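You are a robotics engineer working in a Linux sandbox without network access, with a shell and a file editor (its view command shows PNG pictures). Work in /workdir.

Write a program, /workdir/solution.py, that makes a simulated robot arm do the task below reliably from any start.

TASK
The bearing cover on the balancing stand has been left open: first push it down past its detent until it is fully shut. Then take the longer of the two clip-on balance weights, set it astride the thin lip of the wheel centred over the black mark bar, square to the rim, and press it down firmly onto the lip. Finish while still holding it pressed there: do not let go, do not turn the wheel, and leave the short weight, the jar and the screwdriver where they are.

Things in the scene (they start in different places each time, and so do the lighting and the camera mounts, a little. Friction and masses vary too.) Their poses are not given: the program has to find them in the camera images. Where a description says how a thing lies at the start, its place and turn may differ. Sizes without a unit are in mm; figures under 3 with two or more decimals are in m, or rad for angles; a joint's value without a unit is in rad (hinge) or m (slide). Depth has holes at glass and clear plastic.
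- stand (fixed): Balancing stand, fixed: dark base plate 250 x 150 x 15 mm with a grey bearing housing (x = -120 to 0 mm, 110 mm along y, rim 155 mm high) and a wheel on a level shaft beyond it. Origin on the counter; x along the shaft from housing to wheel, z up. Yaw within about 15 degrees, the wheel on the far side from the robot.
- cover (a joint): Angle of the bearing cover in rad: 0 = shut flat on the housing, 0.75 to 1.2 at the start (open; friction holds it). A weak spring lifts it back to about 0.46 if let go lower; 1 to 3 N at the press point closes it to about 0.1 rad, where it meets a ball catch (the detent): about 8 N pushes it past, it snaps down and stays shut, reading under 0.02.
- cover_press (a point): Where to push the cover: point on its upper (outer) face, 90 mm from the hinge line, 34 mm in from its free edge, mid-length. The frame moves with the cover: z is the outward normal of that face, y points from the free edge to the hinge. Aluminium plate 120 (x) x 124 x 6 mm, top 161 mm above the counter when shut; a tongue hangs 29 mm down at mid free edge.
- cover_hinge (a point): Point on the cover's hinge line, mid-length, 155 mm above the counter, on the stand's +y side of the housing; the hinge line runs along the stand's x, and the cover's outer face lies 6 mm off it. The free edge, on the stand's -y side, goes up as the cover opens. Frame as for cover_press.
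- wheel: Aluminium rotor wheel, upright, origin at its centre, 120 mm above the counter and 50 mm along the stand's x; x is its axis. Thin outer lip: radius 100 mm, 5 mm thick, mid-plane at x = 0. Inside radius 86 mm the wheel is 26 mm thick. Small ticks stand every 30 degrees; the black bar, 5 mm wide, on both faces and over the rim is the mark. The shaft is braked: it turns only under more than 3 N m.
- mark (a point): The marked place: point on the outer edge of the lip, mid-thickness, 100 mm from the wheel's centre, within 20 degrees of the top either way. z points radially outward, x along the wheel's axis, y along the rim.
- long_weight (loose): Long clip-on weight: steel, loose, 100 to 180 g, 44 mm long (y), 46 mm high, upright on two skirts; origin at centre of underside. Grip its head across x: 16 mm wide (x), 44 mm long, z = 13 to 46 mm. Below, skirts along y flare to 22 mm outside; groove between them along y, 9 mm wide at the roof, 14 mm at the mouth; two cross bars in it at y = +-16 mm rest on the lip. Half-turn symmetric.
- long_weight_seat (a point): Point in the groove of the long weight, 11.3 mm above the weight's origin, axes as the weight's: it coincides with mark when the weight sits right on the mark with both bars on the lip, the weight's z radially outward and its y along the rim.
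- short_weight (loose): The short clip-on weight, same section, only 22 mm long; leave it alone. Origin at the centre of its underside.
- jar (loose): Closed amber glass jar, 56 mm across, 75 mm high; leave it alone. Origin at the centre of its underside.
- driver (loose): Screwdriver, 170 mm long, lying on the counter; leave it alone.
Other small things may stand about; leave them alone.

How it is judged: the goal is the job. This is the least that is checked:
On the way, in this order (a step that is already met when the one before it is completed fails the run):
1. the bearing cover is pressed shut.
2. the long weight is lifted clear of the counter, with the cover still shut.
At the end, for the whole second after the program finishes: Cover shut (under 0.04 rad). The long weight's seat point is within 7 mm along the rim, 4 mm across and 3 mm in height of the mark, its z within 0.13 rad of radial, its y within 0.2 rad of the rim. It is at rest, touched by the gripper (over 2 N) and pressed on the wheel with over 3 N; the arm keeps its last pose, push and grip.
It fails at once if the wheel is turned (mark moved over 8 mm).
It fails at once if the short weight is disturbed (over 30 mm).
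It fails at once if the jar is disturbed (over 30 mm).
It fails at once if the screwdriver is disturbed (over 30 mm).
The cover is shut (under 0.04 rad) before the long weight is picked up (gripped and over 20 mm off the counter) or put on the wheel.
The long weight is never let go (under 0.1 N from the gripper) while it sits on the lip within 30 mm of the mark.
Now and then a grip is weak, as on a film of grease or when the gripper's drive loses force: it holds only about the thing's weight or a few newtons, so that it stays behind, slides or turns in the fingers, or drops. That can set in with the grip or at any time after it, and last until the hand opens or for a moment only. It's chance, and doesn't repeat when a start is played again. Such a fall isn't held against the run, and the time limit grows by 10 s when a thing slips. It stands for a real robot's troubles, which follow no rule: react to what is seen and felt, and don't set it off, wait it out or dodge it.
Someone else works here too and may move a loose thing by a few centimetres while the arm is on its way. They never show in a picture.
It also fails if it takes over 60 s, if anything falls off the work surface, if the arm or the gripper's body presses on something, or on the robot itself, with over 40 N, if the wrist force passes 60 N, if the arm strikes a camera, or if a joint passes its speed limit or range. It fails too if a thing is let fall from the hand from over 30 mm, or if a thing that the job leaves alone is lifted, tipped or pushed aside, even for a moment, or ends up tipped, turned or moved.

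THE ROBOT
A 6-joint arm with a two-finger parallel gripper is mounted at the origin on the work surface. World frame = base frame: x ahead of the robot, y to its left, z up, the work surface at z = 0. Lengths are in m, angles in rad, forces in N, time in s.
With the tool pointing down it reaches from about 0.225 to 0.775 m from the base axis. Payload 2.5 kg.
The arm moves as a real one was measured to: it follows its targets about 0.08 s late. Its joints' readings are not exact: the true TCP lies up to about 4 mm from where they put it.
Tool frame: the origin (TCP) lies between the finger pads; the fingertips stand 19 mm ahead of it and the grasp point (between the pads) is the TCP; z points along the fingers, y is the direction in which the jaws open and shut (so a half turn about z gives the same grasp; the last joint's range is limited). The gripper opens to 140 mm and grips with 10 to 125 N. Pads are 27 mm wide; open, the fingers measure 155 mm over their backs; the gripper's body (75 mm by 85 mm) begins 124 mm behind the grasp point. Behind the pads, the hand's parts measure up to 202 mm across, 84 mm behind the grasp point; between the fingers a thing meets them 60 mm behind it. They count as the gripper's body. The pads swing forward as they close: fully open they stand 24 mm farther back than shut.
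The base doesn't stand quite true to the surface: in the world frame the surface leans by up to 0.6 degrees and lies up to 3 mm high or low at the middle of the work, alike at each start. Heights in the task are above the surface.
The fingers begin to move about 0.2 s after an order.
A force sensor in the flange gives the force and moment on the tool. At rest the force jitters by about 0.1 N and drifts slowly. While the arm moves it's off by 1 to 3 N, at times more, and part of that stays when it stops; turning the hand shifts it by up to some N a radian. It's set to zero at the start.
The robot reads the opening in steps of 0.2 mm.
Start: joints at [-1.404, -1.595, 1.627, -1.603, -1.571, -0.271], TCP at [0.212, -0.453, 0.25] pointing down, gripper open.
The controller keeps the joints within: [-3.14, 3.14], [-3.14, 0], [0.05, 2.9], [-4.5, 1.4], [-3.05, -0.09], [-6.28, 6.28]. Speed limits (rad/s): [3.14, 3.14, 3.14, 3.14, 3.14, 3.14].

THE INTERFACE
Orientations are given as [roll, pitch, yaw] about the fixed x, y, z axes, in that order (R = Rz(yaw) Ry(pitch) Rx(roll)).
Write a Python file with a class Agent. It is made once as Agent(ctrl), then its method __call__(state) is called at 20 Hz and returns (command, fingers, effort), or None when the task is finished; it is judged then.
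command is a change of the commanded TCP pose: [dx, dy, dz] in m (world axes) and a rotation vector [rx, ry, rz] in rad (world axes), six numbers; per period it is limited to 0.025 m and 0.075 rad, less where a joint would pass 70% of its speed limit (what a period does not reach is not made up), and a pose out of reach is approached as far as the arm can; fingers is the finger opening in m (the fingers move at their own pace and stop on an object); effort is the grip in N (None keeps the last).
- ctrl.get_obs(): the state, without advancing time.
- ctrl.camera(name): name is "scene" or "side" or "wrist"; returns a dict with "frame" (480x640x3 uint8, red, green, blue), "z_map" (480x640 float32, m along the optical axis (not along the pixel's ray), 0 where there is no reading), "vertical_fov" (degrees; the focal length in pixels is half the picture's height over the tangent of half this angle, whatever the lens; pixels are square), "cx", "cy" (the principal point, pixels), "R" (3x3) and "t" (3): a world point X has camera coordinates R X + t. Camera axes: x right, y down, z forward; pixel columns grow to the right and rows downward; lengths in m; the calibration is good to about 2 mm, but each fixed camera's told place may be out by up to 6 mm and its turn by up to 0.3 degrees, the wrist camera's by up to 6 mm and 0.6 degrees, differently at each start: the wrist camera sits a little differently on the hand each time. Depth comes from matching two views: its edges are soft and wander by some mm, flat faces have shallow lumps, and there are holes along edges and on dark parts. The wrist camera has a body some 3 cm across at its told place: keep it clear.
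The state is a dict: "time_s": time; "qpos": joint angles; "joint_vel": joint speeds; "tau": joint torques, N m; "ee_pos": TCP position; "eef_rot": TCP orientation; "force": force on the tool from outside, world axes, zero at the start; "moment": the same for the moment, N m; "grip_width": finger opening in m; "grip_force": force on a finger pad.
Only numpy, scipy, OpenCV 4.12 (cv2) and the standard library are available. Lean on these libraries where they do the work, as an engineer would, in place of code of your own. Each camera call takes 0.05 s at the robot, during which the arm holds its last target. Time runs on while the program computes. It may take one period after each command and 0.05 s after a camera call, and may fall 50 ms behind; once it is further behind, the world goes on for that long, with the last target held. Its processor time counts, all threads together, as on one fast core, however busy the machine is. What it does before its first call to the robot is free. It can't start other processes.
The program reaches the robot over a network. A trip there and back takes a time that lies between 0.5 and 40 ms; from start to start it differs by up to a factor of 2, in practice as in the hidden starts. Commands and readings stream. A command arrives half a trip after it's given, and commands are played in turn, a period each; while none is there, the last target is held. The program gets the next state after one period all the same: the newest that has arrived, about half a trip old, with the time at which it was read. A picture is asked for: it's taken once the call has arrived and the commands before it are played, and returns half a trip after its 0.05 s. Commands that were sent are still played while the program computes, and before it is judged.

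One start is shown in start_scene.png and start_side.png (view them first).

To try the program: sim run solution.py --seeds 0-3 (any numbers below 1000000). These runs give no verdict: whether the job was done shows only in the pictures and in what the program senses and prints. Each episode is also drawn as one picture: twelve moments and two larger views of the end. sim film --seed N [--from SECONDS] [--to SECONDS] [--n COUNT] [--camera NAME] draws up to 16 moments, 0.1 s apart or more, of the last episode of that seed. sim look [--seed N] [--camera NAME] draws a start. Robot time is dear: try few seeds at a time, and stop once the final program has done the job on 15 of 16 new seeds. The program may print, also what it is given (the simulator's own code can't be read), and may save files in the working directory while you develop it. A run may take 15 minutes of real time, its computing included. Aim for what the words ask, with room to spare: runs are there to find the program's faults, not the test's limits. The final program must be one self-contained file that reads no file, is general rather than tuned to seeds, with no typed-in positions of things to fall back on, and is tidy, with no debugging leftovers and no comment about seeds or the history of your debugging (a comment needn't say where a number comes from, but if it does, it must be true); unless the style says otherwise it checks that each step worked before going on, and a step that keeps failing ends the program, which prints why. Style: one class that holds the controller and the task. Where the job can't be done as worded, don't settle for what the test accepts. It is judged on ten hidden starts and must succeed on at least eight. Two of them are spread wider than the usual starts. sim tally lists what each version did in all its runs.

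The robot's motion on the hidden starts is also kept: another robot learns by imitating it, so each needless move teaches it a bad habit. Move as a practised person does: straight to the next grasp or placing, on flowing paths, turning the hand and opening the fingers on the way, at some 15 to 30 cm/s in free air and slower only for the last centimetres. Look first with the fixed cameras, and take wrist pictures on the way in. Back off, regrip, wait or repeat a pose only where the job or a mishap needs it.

View /workdir/start_scene.png

View /workdir/start_side.png

```bash
cd /workdir; ls -la; sim --help; nproc; python3 -V
```

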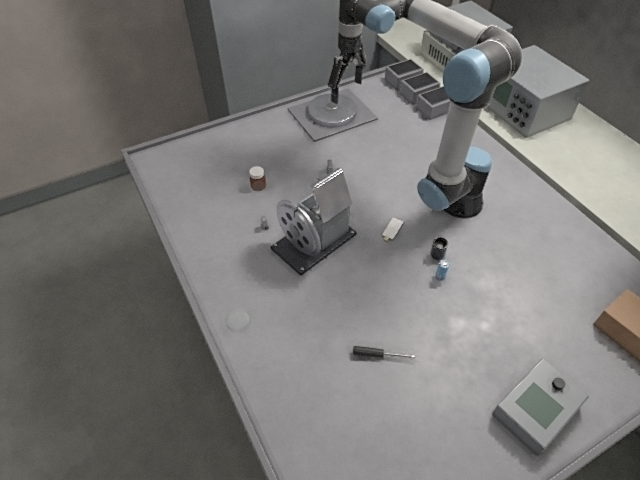

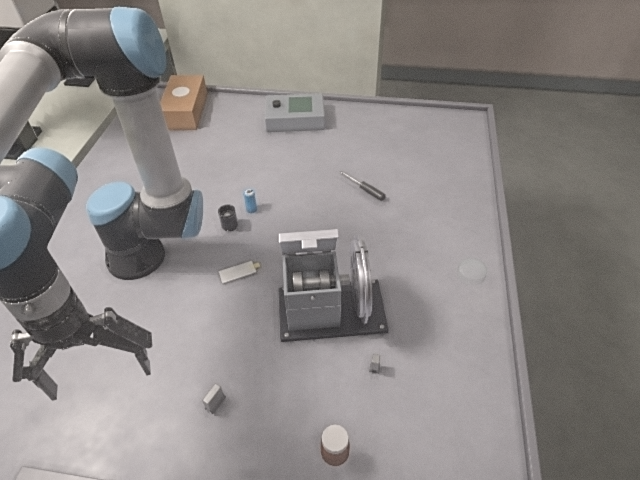

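```text
total 776
drwxr-xr-x  3 agent agent   4096 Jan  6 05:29 .
drwxr-xr-x 23 root  root    4096 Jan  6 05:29 ..
drwxr-xr-x  2 agent agent   4096 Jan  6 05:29 pics
-rw-r--r--  1 agent agent 377880 Jan  1  1970 start_scene.png
-rw-r--r--  1 agent agent 399652 Jan  1  1970 start_side.png
usage: sim [-h] {run,look,film,tally} ...

positional arguments:
  {run,look,film,tally}

options:
  -h, --help            show this help message and exit
4
Python 3.13.15
```

```bash
cd /workdir; sim run --help; sim look --help; sim film --help; sim tally --help; ls pics; python3 -c "import matplotlib; print(matplotlib.__version__)"; python3 -c "import scipy,numpy,cv2; print(scipy.__version__, numpy.__version__, cv2.__version__)"; pip list 2>/dev/null
```

```text
usage: sim run [-h] [--seeds SEEDS] [--film] program

positional arguments:
  program

options:
  -h, --help     show this help message and exit
  --seeds SEEDS
  --film
usage: sim look [-h] [--seed SEED] [--camera CAMERA]

options:
  -h, --help       show this help message and exit
  --seed SEED
  --camera CAMERA
usage: sim film [-h] [--seed SEED] [--from START] [--to STOP] [--n N]
                [--camera CAMERA]

options:
  -h, --help       show this help message and exit
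  --seed SEED
  --from START
  --to STOP
  --n N
  --camera CAMERA
usage: sim tally [-h] [program]

positional arguments:
  program

options:
  -h, --help  show this help message and exit
1.16.1 2.3.5 4.12.0
Traceback (most recent call last):
  File "<string>", line 1, in <module>
    import matplotlib; print(matplotlib.__version__)
    ^^^^^^^^^^^^^^^^^
ModuleNotFoundError: No module named 'matplotlib'
```

```bash
cd /workdir; mkdir -p data; cat > cap.py <<'E'
import numpy as np, pickle, time, os
class Agent:
    def __init__(s, ctrl):
        s.c=ctrl
    def __call__(s, st):
        d={n:s.c.camera(n) for n in ('scene','side','wrist')}
        d['st']=st
        print(st)
        for n in ('scene','side','wrist'):
            c=d[n]; print(n,c['vertical_fov'],c['cx'],c['cy'],-np.array(c['R']).T@c['t'],np.round(c['R'],3).tolist(), list(c.keys()))
        pickle.dump(d,open('/workdir/data/cap_%d.pkl'%time.time_ns(),'wb'))
        return None
E
time sim run cap.py --seeds 0-1; ls data pics
```

```text
seed 0: ran (1.52 s)
  peaks (forces smoothed over 0.04 s; joint_speed as a share of its limit): {'wrist_N': 0.03, 'joint_speed': 0.0}
  printed:
    {'time_s': 0.0, 'qpos': array([-1.4043  , -1.5945  ,  1.6272  , -1.6035  , -1.5708  , -0.271308]), 'joint_vel': array([ 0.00121169, -0.00066904, -0.00213219, -0.00094342, -0.00187204,
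            0.00012467]), 'tau': array([ 1.50750422e-01, -2.25351379e+01, -2.37073839e+01, -2.70166694e+00,
            1.31075553e-02,  2.11820239e-02]), 'ee_pos': array([ 0.21198012, -0.45284968,  0.25019886]), 'eef_rot': array([ 3.14158813e+00, -2.55445470e-06, -1.13299200e+00]), 'force': array([0., 0., 0.]), 'moment': array([-4.76335004e-05, -6.70218568e-04,  4.05422182e-04]), 'grip_force': 0.0, 'grip_width': 0.14007}
    scene 50.788744822542576 330.2012227987517 231.2886504785774 [1.03137789 0.86261829 1.29905335] [[-0.863, 0.505, 0.013], [0.373, 0.654, -0.658], [-0.341, -0.563, -0.753]] ['frame', 'z_map', 'vertical_fov', 'cx', 'cy', 'R', 't']
    side 51.31197069758918 321.590878144893 239.72086285279178 [ 0.64692423 -0.77188365  0.9941325 ] [[0.988, 0.154, 0.0], [0.114, -0.729, -0.676], [-0.104, 0.668, -0.737]] ['frame', 'z_map', 'vertical_fov', 'cx', 'cy', 'R', 't']
    wrist 54.156630651279464 326.40827871677055 237.32719581711535 [ 0.26451911 -0.51480341  0.45509825] [[-0.906, -0.424, -0.001], [-0.413, 0.88, 0.235], [-0.099, 0.213, -0.972]] ['frame', 'z_map', 'vertical_fov', 'cx', 'cy', 'R', 't']
seed 1: ran (1.52 s)
  peaks (forces smoothed over 0.04 s; joint_speed as a share of its limit): {'wrist_N': 0.03, 'joint_speed': 0.0}
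  printed:
    {'time_s': 0.0, 'qpos': array([-1.4043  , -1.5945  ,  1.6272  , -1.6035  , -1.5708  , -0.271296]), 'joint_vel': array([-0.0003012 ,  0.00039744, -0.00180952, -0.00012394,  0.00233787,
            0.00203359]), 'tau': array([  0.16225027, -22.60467741, -23.68113722,  -2.69379151,
             0.07170823,   0.04935351]), 'ee_pos': array([ 0.21198012, -0.45284968,  0.25019886]), 'eef_rot': array([ 3.14158813e+00, -2.55450898e-06, -1.13300400e+00]), 'force': array([0., 0., 0.]), 'moment': array([0.00776821, 0.00517851, 0.00292715]), 'grip_force': 0.0, 'grip_width': 0.14007}
    scene 50.788744822542576 330.2012227987517 231.2886504785774 [1.03395694 0.8412092  1.26066116] [[-0.855, 0.519, 0.01], [0.385, 0.647, -0.658], [-0.348, -0.559, -0.753]] ['frame', 'z_map', 'vertical_fov', 'cx', 'cy', 'R', 't']
    side 51.31197069758918 321.590878144893 239.72086285279178 [ 0.64657146 -0.75755651  1.00855478] [[0.992, 0.128, -0.025], [0.079, -0.741, -0.667], [-0.104, 0.659, -0.745]] ['frame', 'z_map', 'vertical_fov', 'cx', 'cy', 'R', 't']
    wrist 54.156630651279464 326.40827871677055 237.32719581711535 [ 0.26451887 -0.51480344  0.45510154] [[-0.906, -0.424, -0.001], [-0.413, 0.88, 0.235], [-0.099, 0.213, -0.972]] ['frame', 'z_map', 'vertical_fov', 'cx', 'cy', 'R', 't']
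2 run
data:
cap_1799213385966833585.pkl
cap_1799213385978239613.pkl

pics:

real	0m4.480s
user	0m0.035s
sys	0m0.000s
```

```bash
cd /workdir; rm data/*; for s in $(seq 0 15); do sim run cap.py --seeds $s >/dev/null; mv data/cap_* data/s$s.pkl; done; ls data
cat > v.py <<'E'
import pickle,numpy as np,cv2
def load(s): return pickle.load(open(f'data/s{s}.pkl','rb'))
def cloud(c):
    f=240/np.tan(np.radians(c['vertical_fov'])/2)
    v,u=np.mgrid[:480,:640]; z=c['z_map']
    P=np.stack([(u-c['cx'])/f*z,(v-c['cy'])/f*z,z],-1)
    return (P-c['t'])@c['R']
if __name__=='__main__':
  for n in ('side','scene'):
    ims=[load(s)[n]['frame'][:,:,::-1] for s in range(16)]
    for k in range(2):
        g=np.vstack([np.hstack(ims[8*k+i*3:8*k+i*3+3] if i<2 else ims[8*k+6:8*k+8]+[ims[0]*0]) for i in range(3)])
        cv2.imwrite(f'pics/{n}{k}.png',g)
E
python3 v.py
```

View /workdir/pics/side0.png

View /workdir/pics/side1.png

View /workdir/pics/scene0.png

```text
s0.pkl
s1.pkl
s10.pkl
s11.pkl
s12.pkl
s13.pkl
s14.pkl
s15.pkl
s2.pkl
s3.pkl
s4.pkl
s5.pkl
s6.pkl
s7.pkl
s8.pkl
s9.pkl
```

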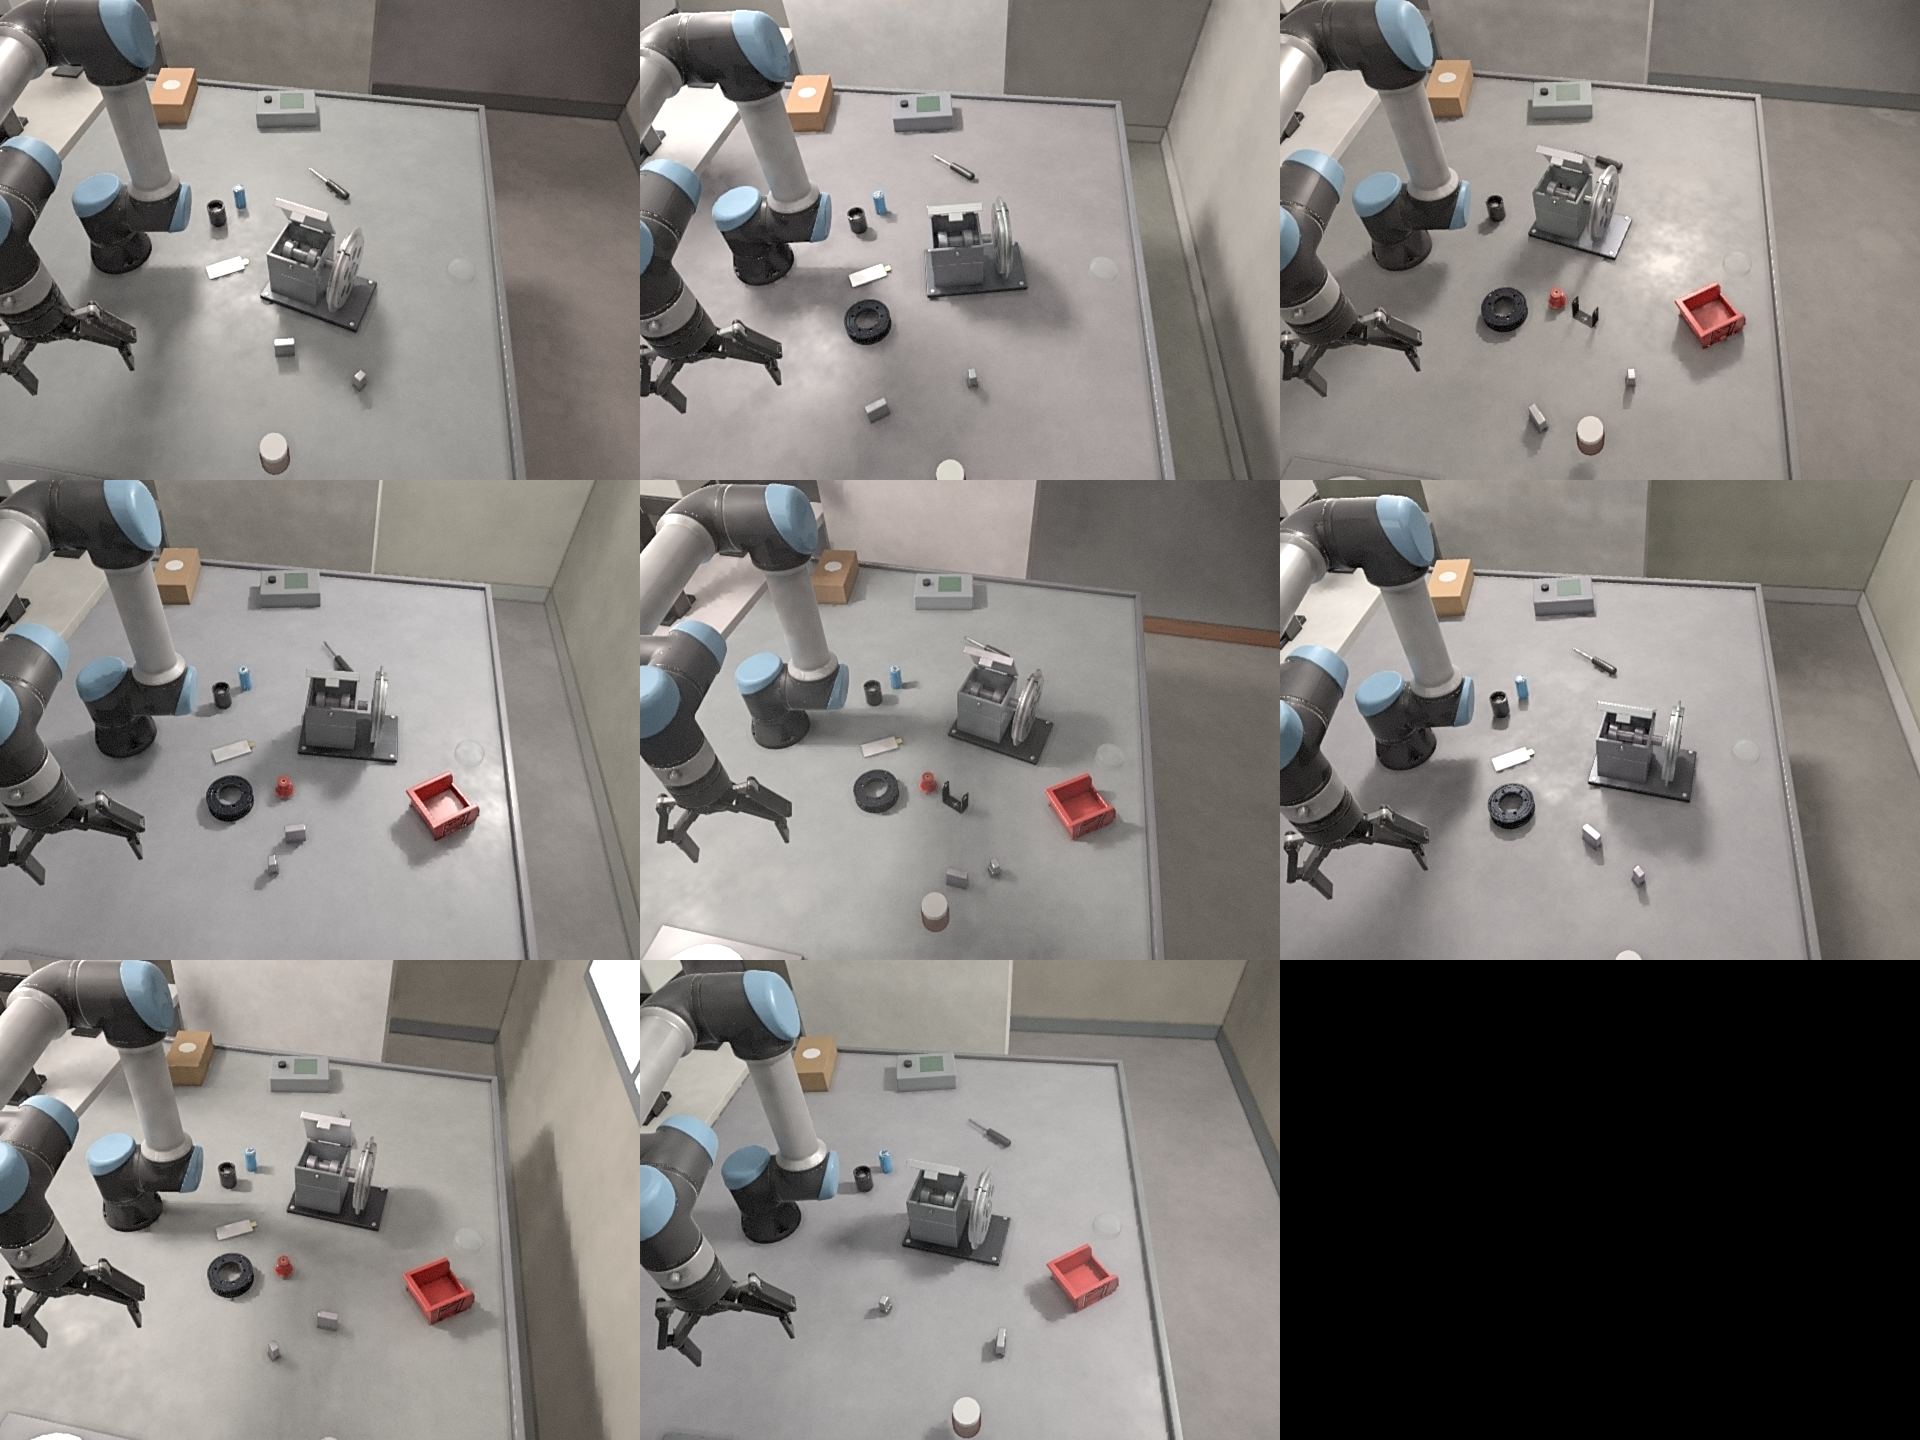

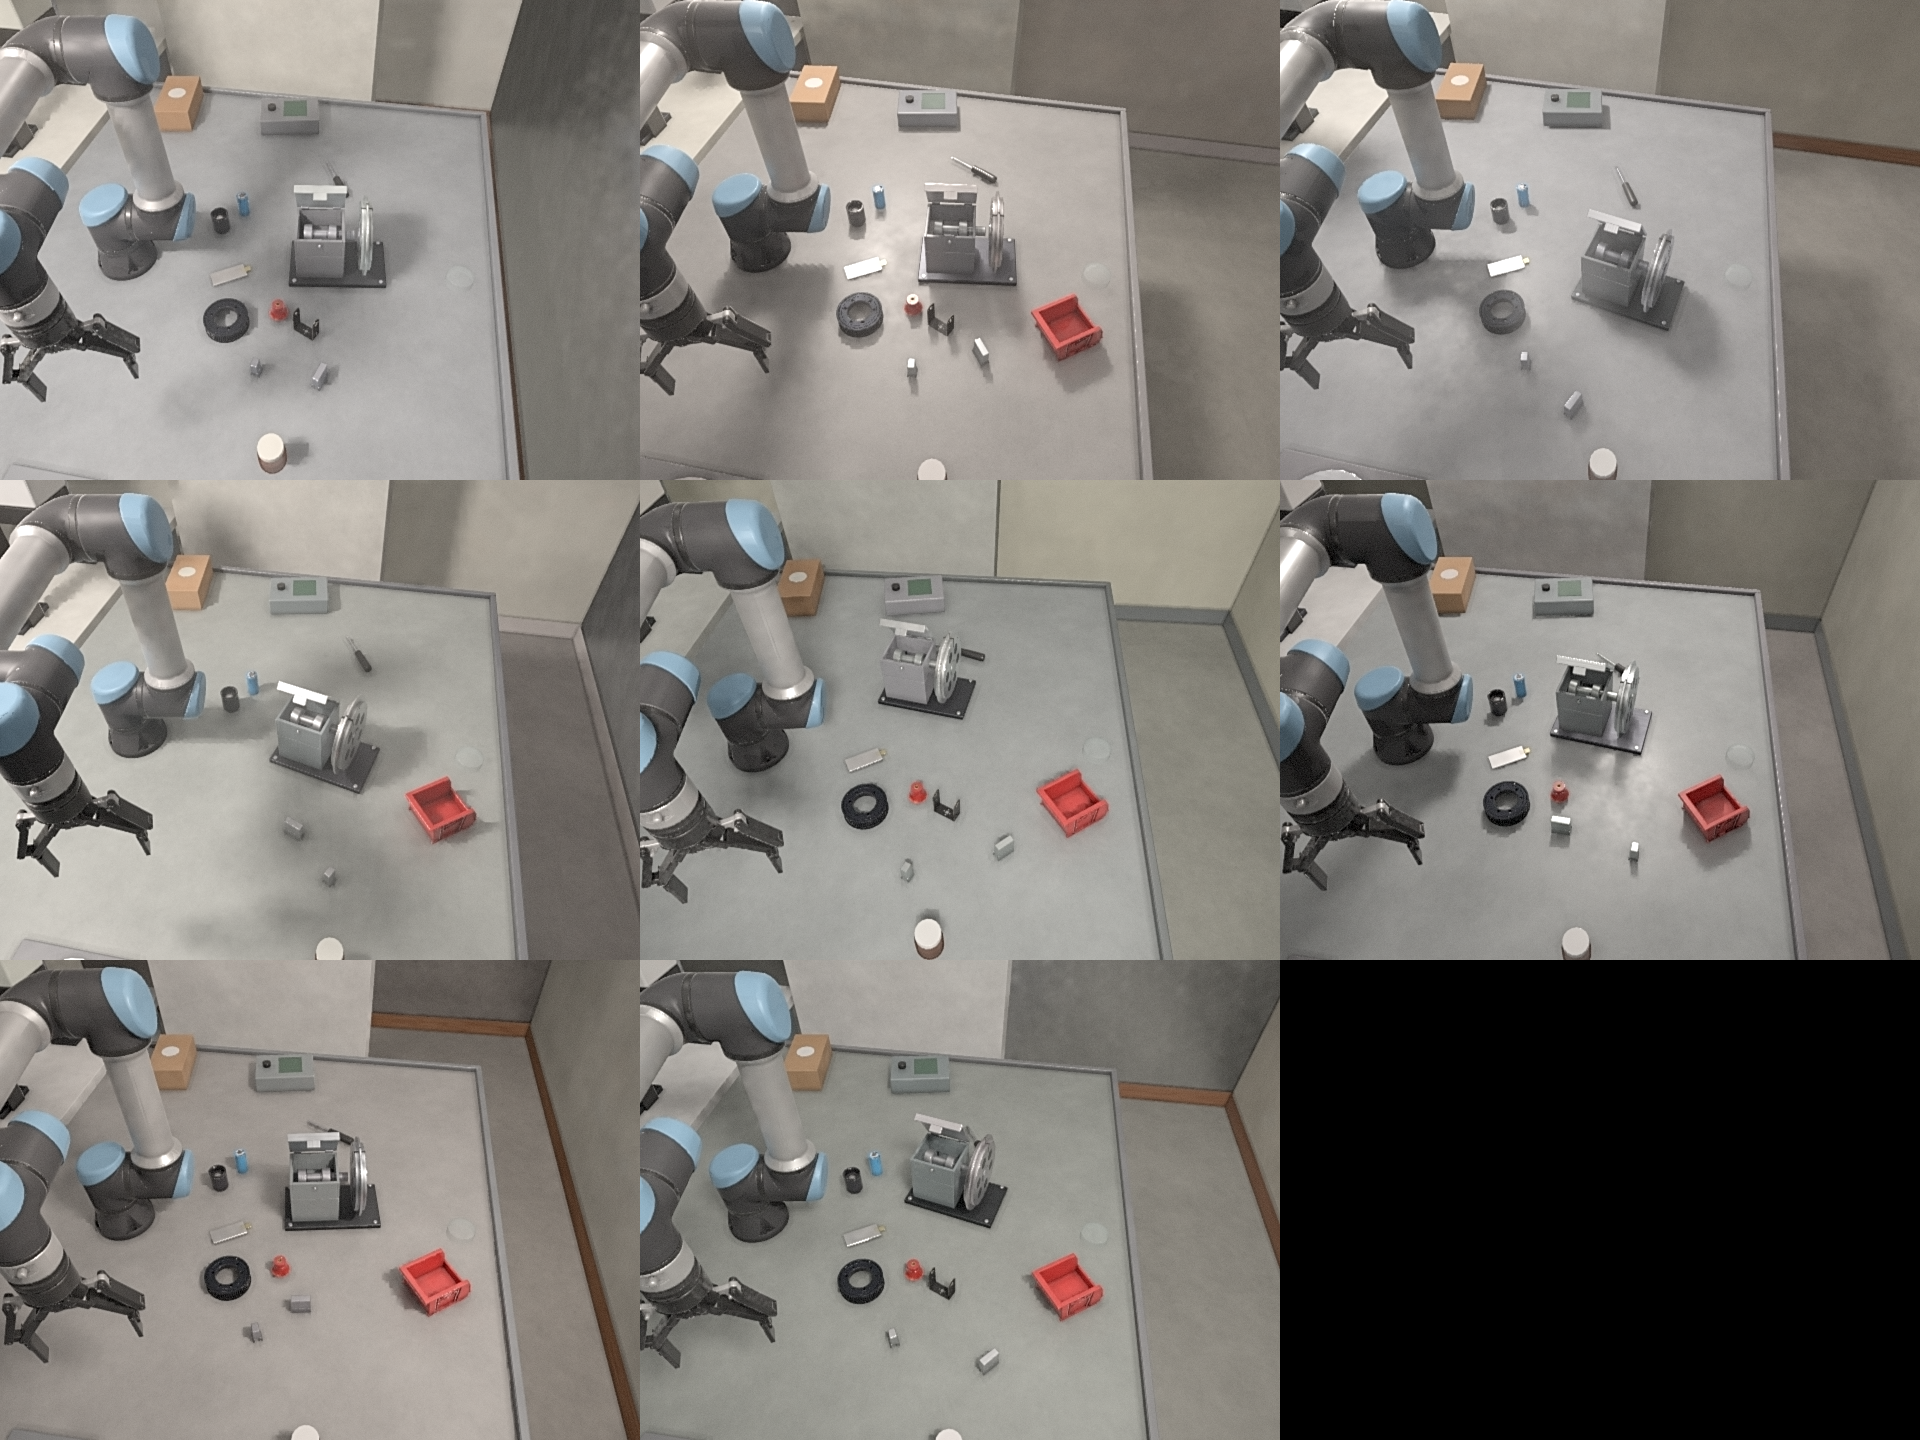

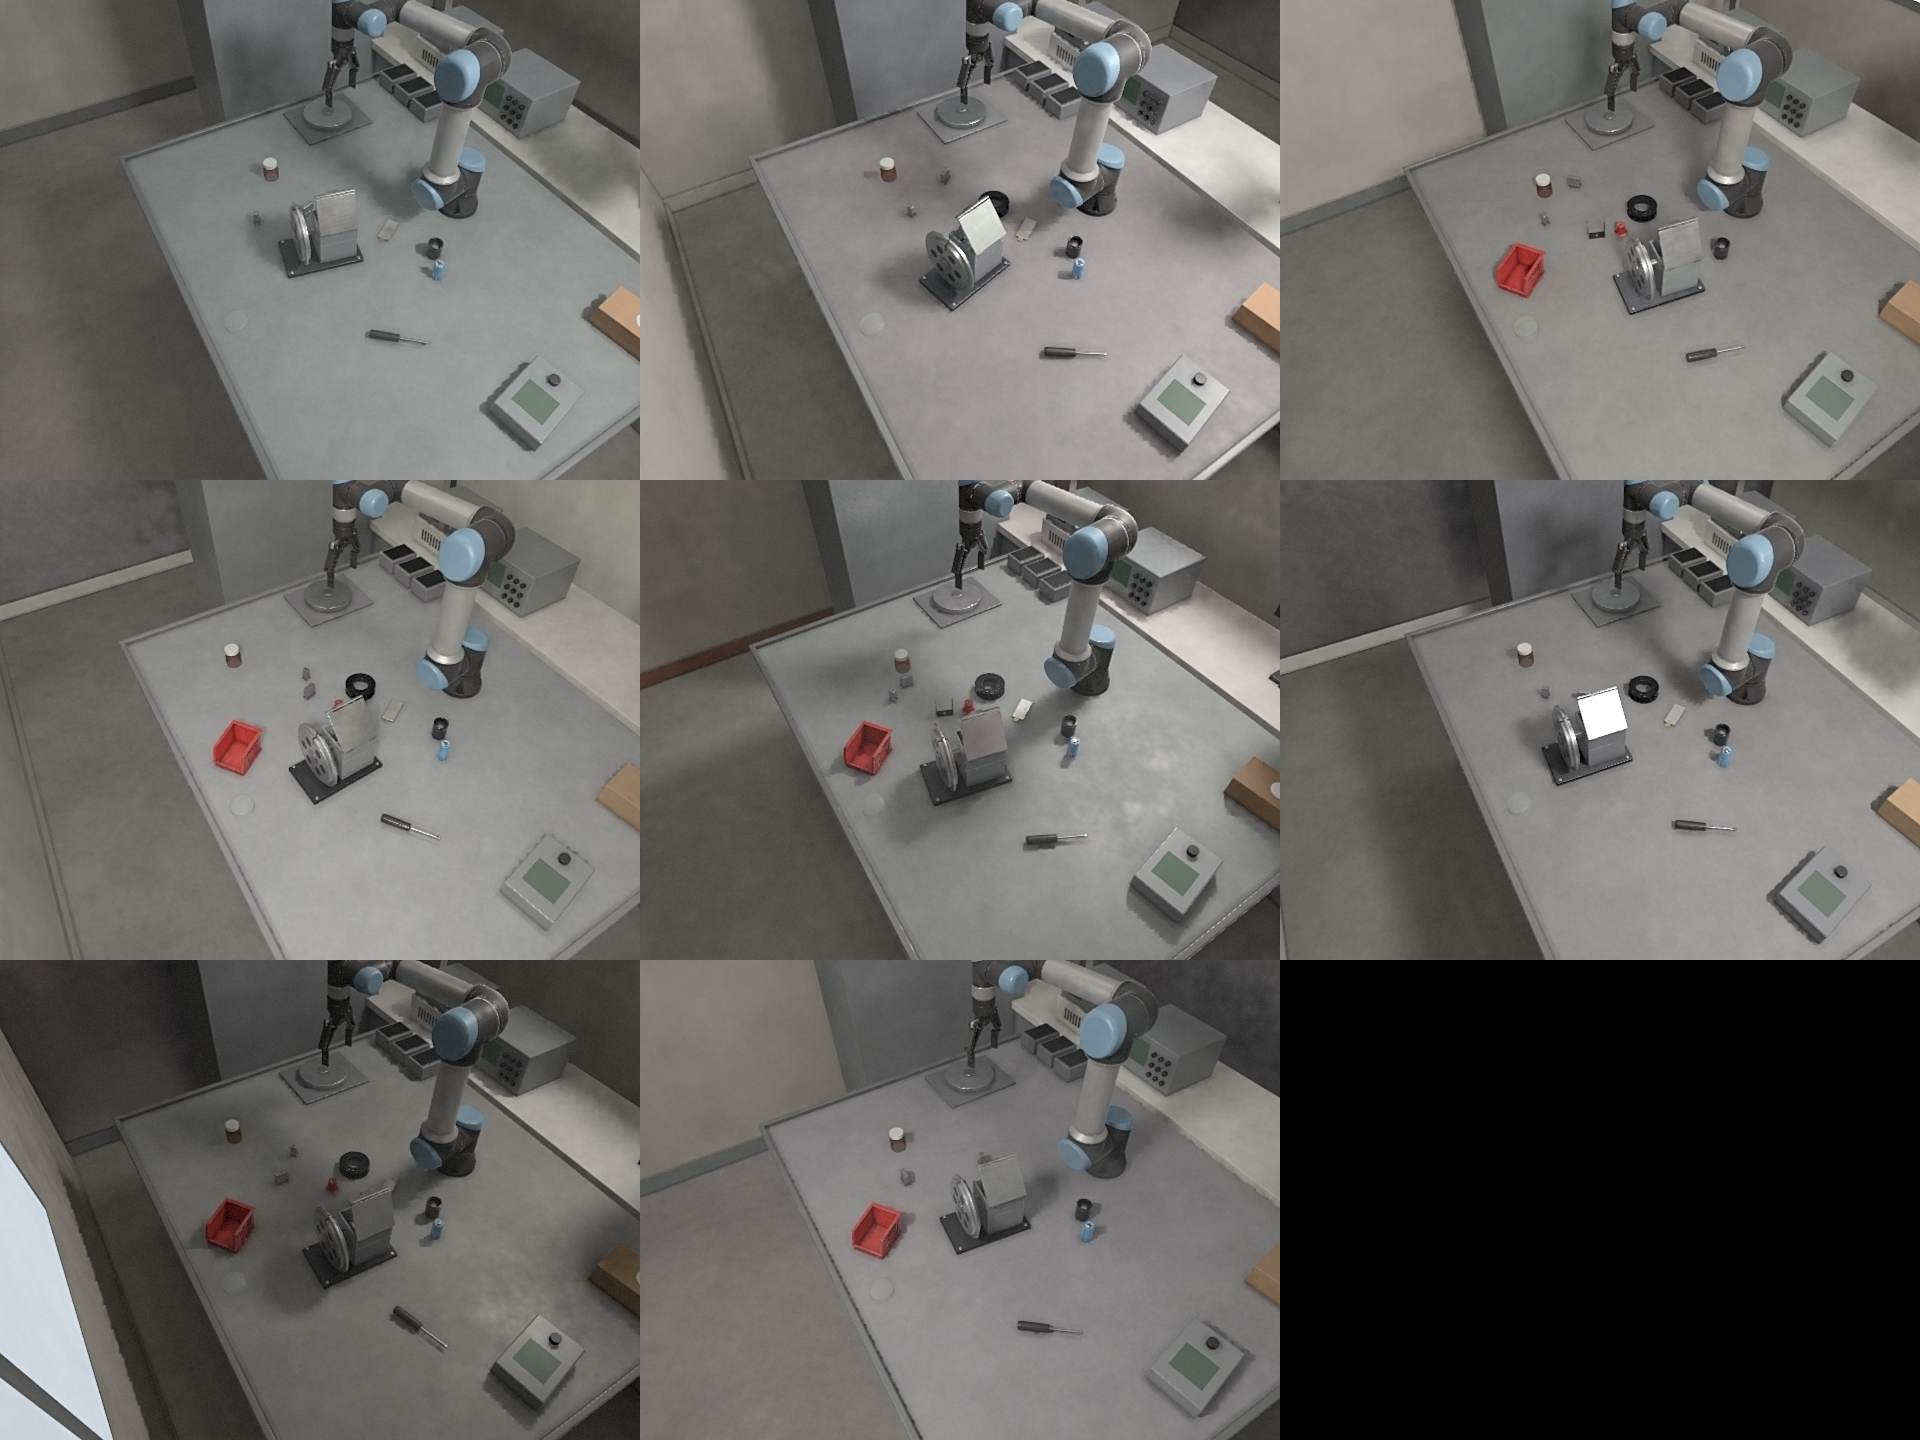

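```bash
cd /workdir; cat > v2.py <<'E'
from v import *
d=load(9)
def hm(c,lo=-0.01,hi=0.28):
    P=cloud(c); h=np.clip((P[...,2]-lo)/(hi-lo),0,1)
    im=cv2.applyColorMap((h*255).astype(np.uint8),cv2.COLORMAP_TURBO); im[c['z_map']==0]=0
    return im
def crop(im,x,y,w,h,k): return cv2.resize(im[y:y+h,x:x+w],None,fx=k,fy=k,interpolation=cv2.INTER_NEAREST)
s=d['side']; sc=d['scene']; w=d['wrist']
a=np.hstack([crop(s['frame'][...,::-1],200,160,213,240,3),crop(hm(s),200,160,213,240,3),crop(hm(s,-.01,.06),200,160,213,240,3)])
b=np.hstack([crop(sc['frame'][...,::-1],230,160,213,160,3),crop(hm(sc),230,160,213,160,3),w['frame'][:,:639,::-1]])
cv2.imwrite('pics/a.png',np.vstack([a,b]))
E
python3 v2.py
```

View /workdir/pics/a.png

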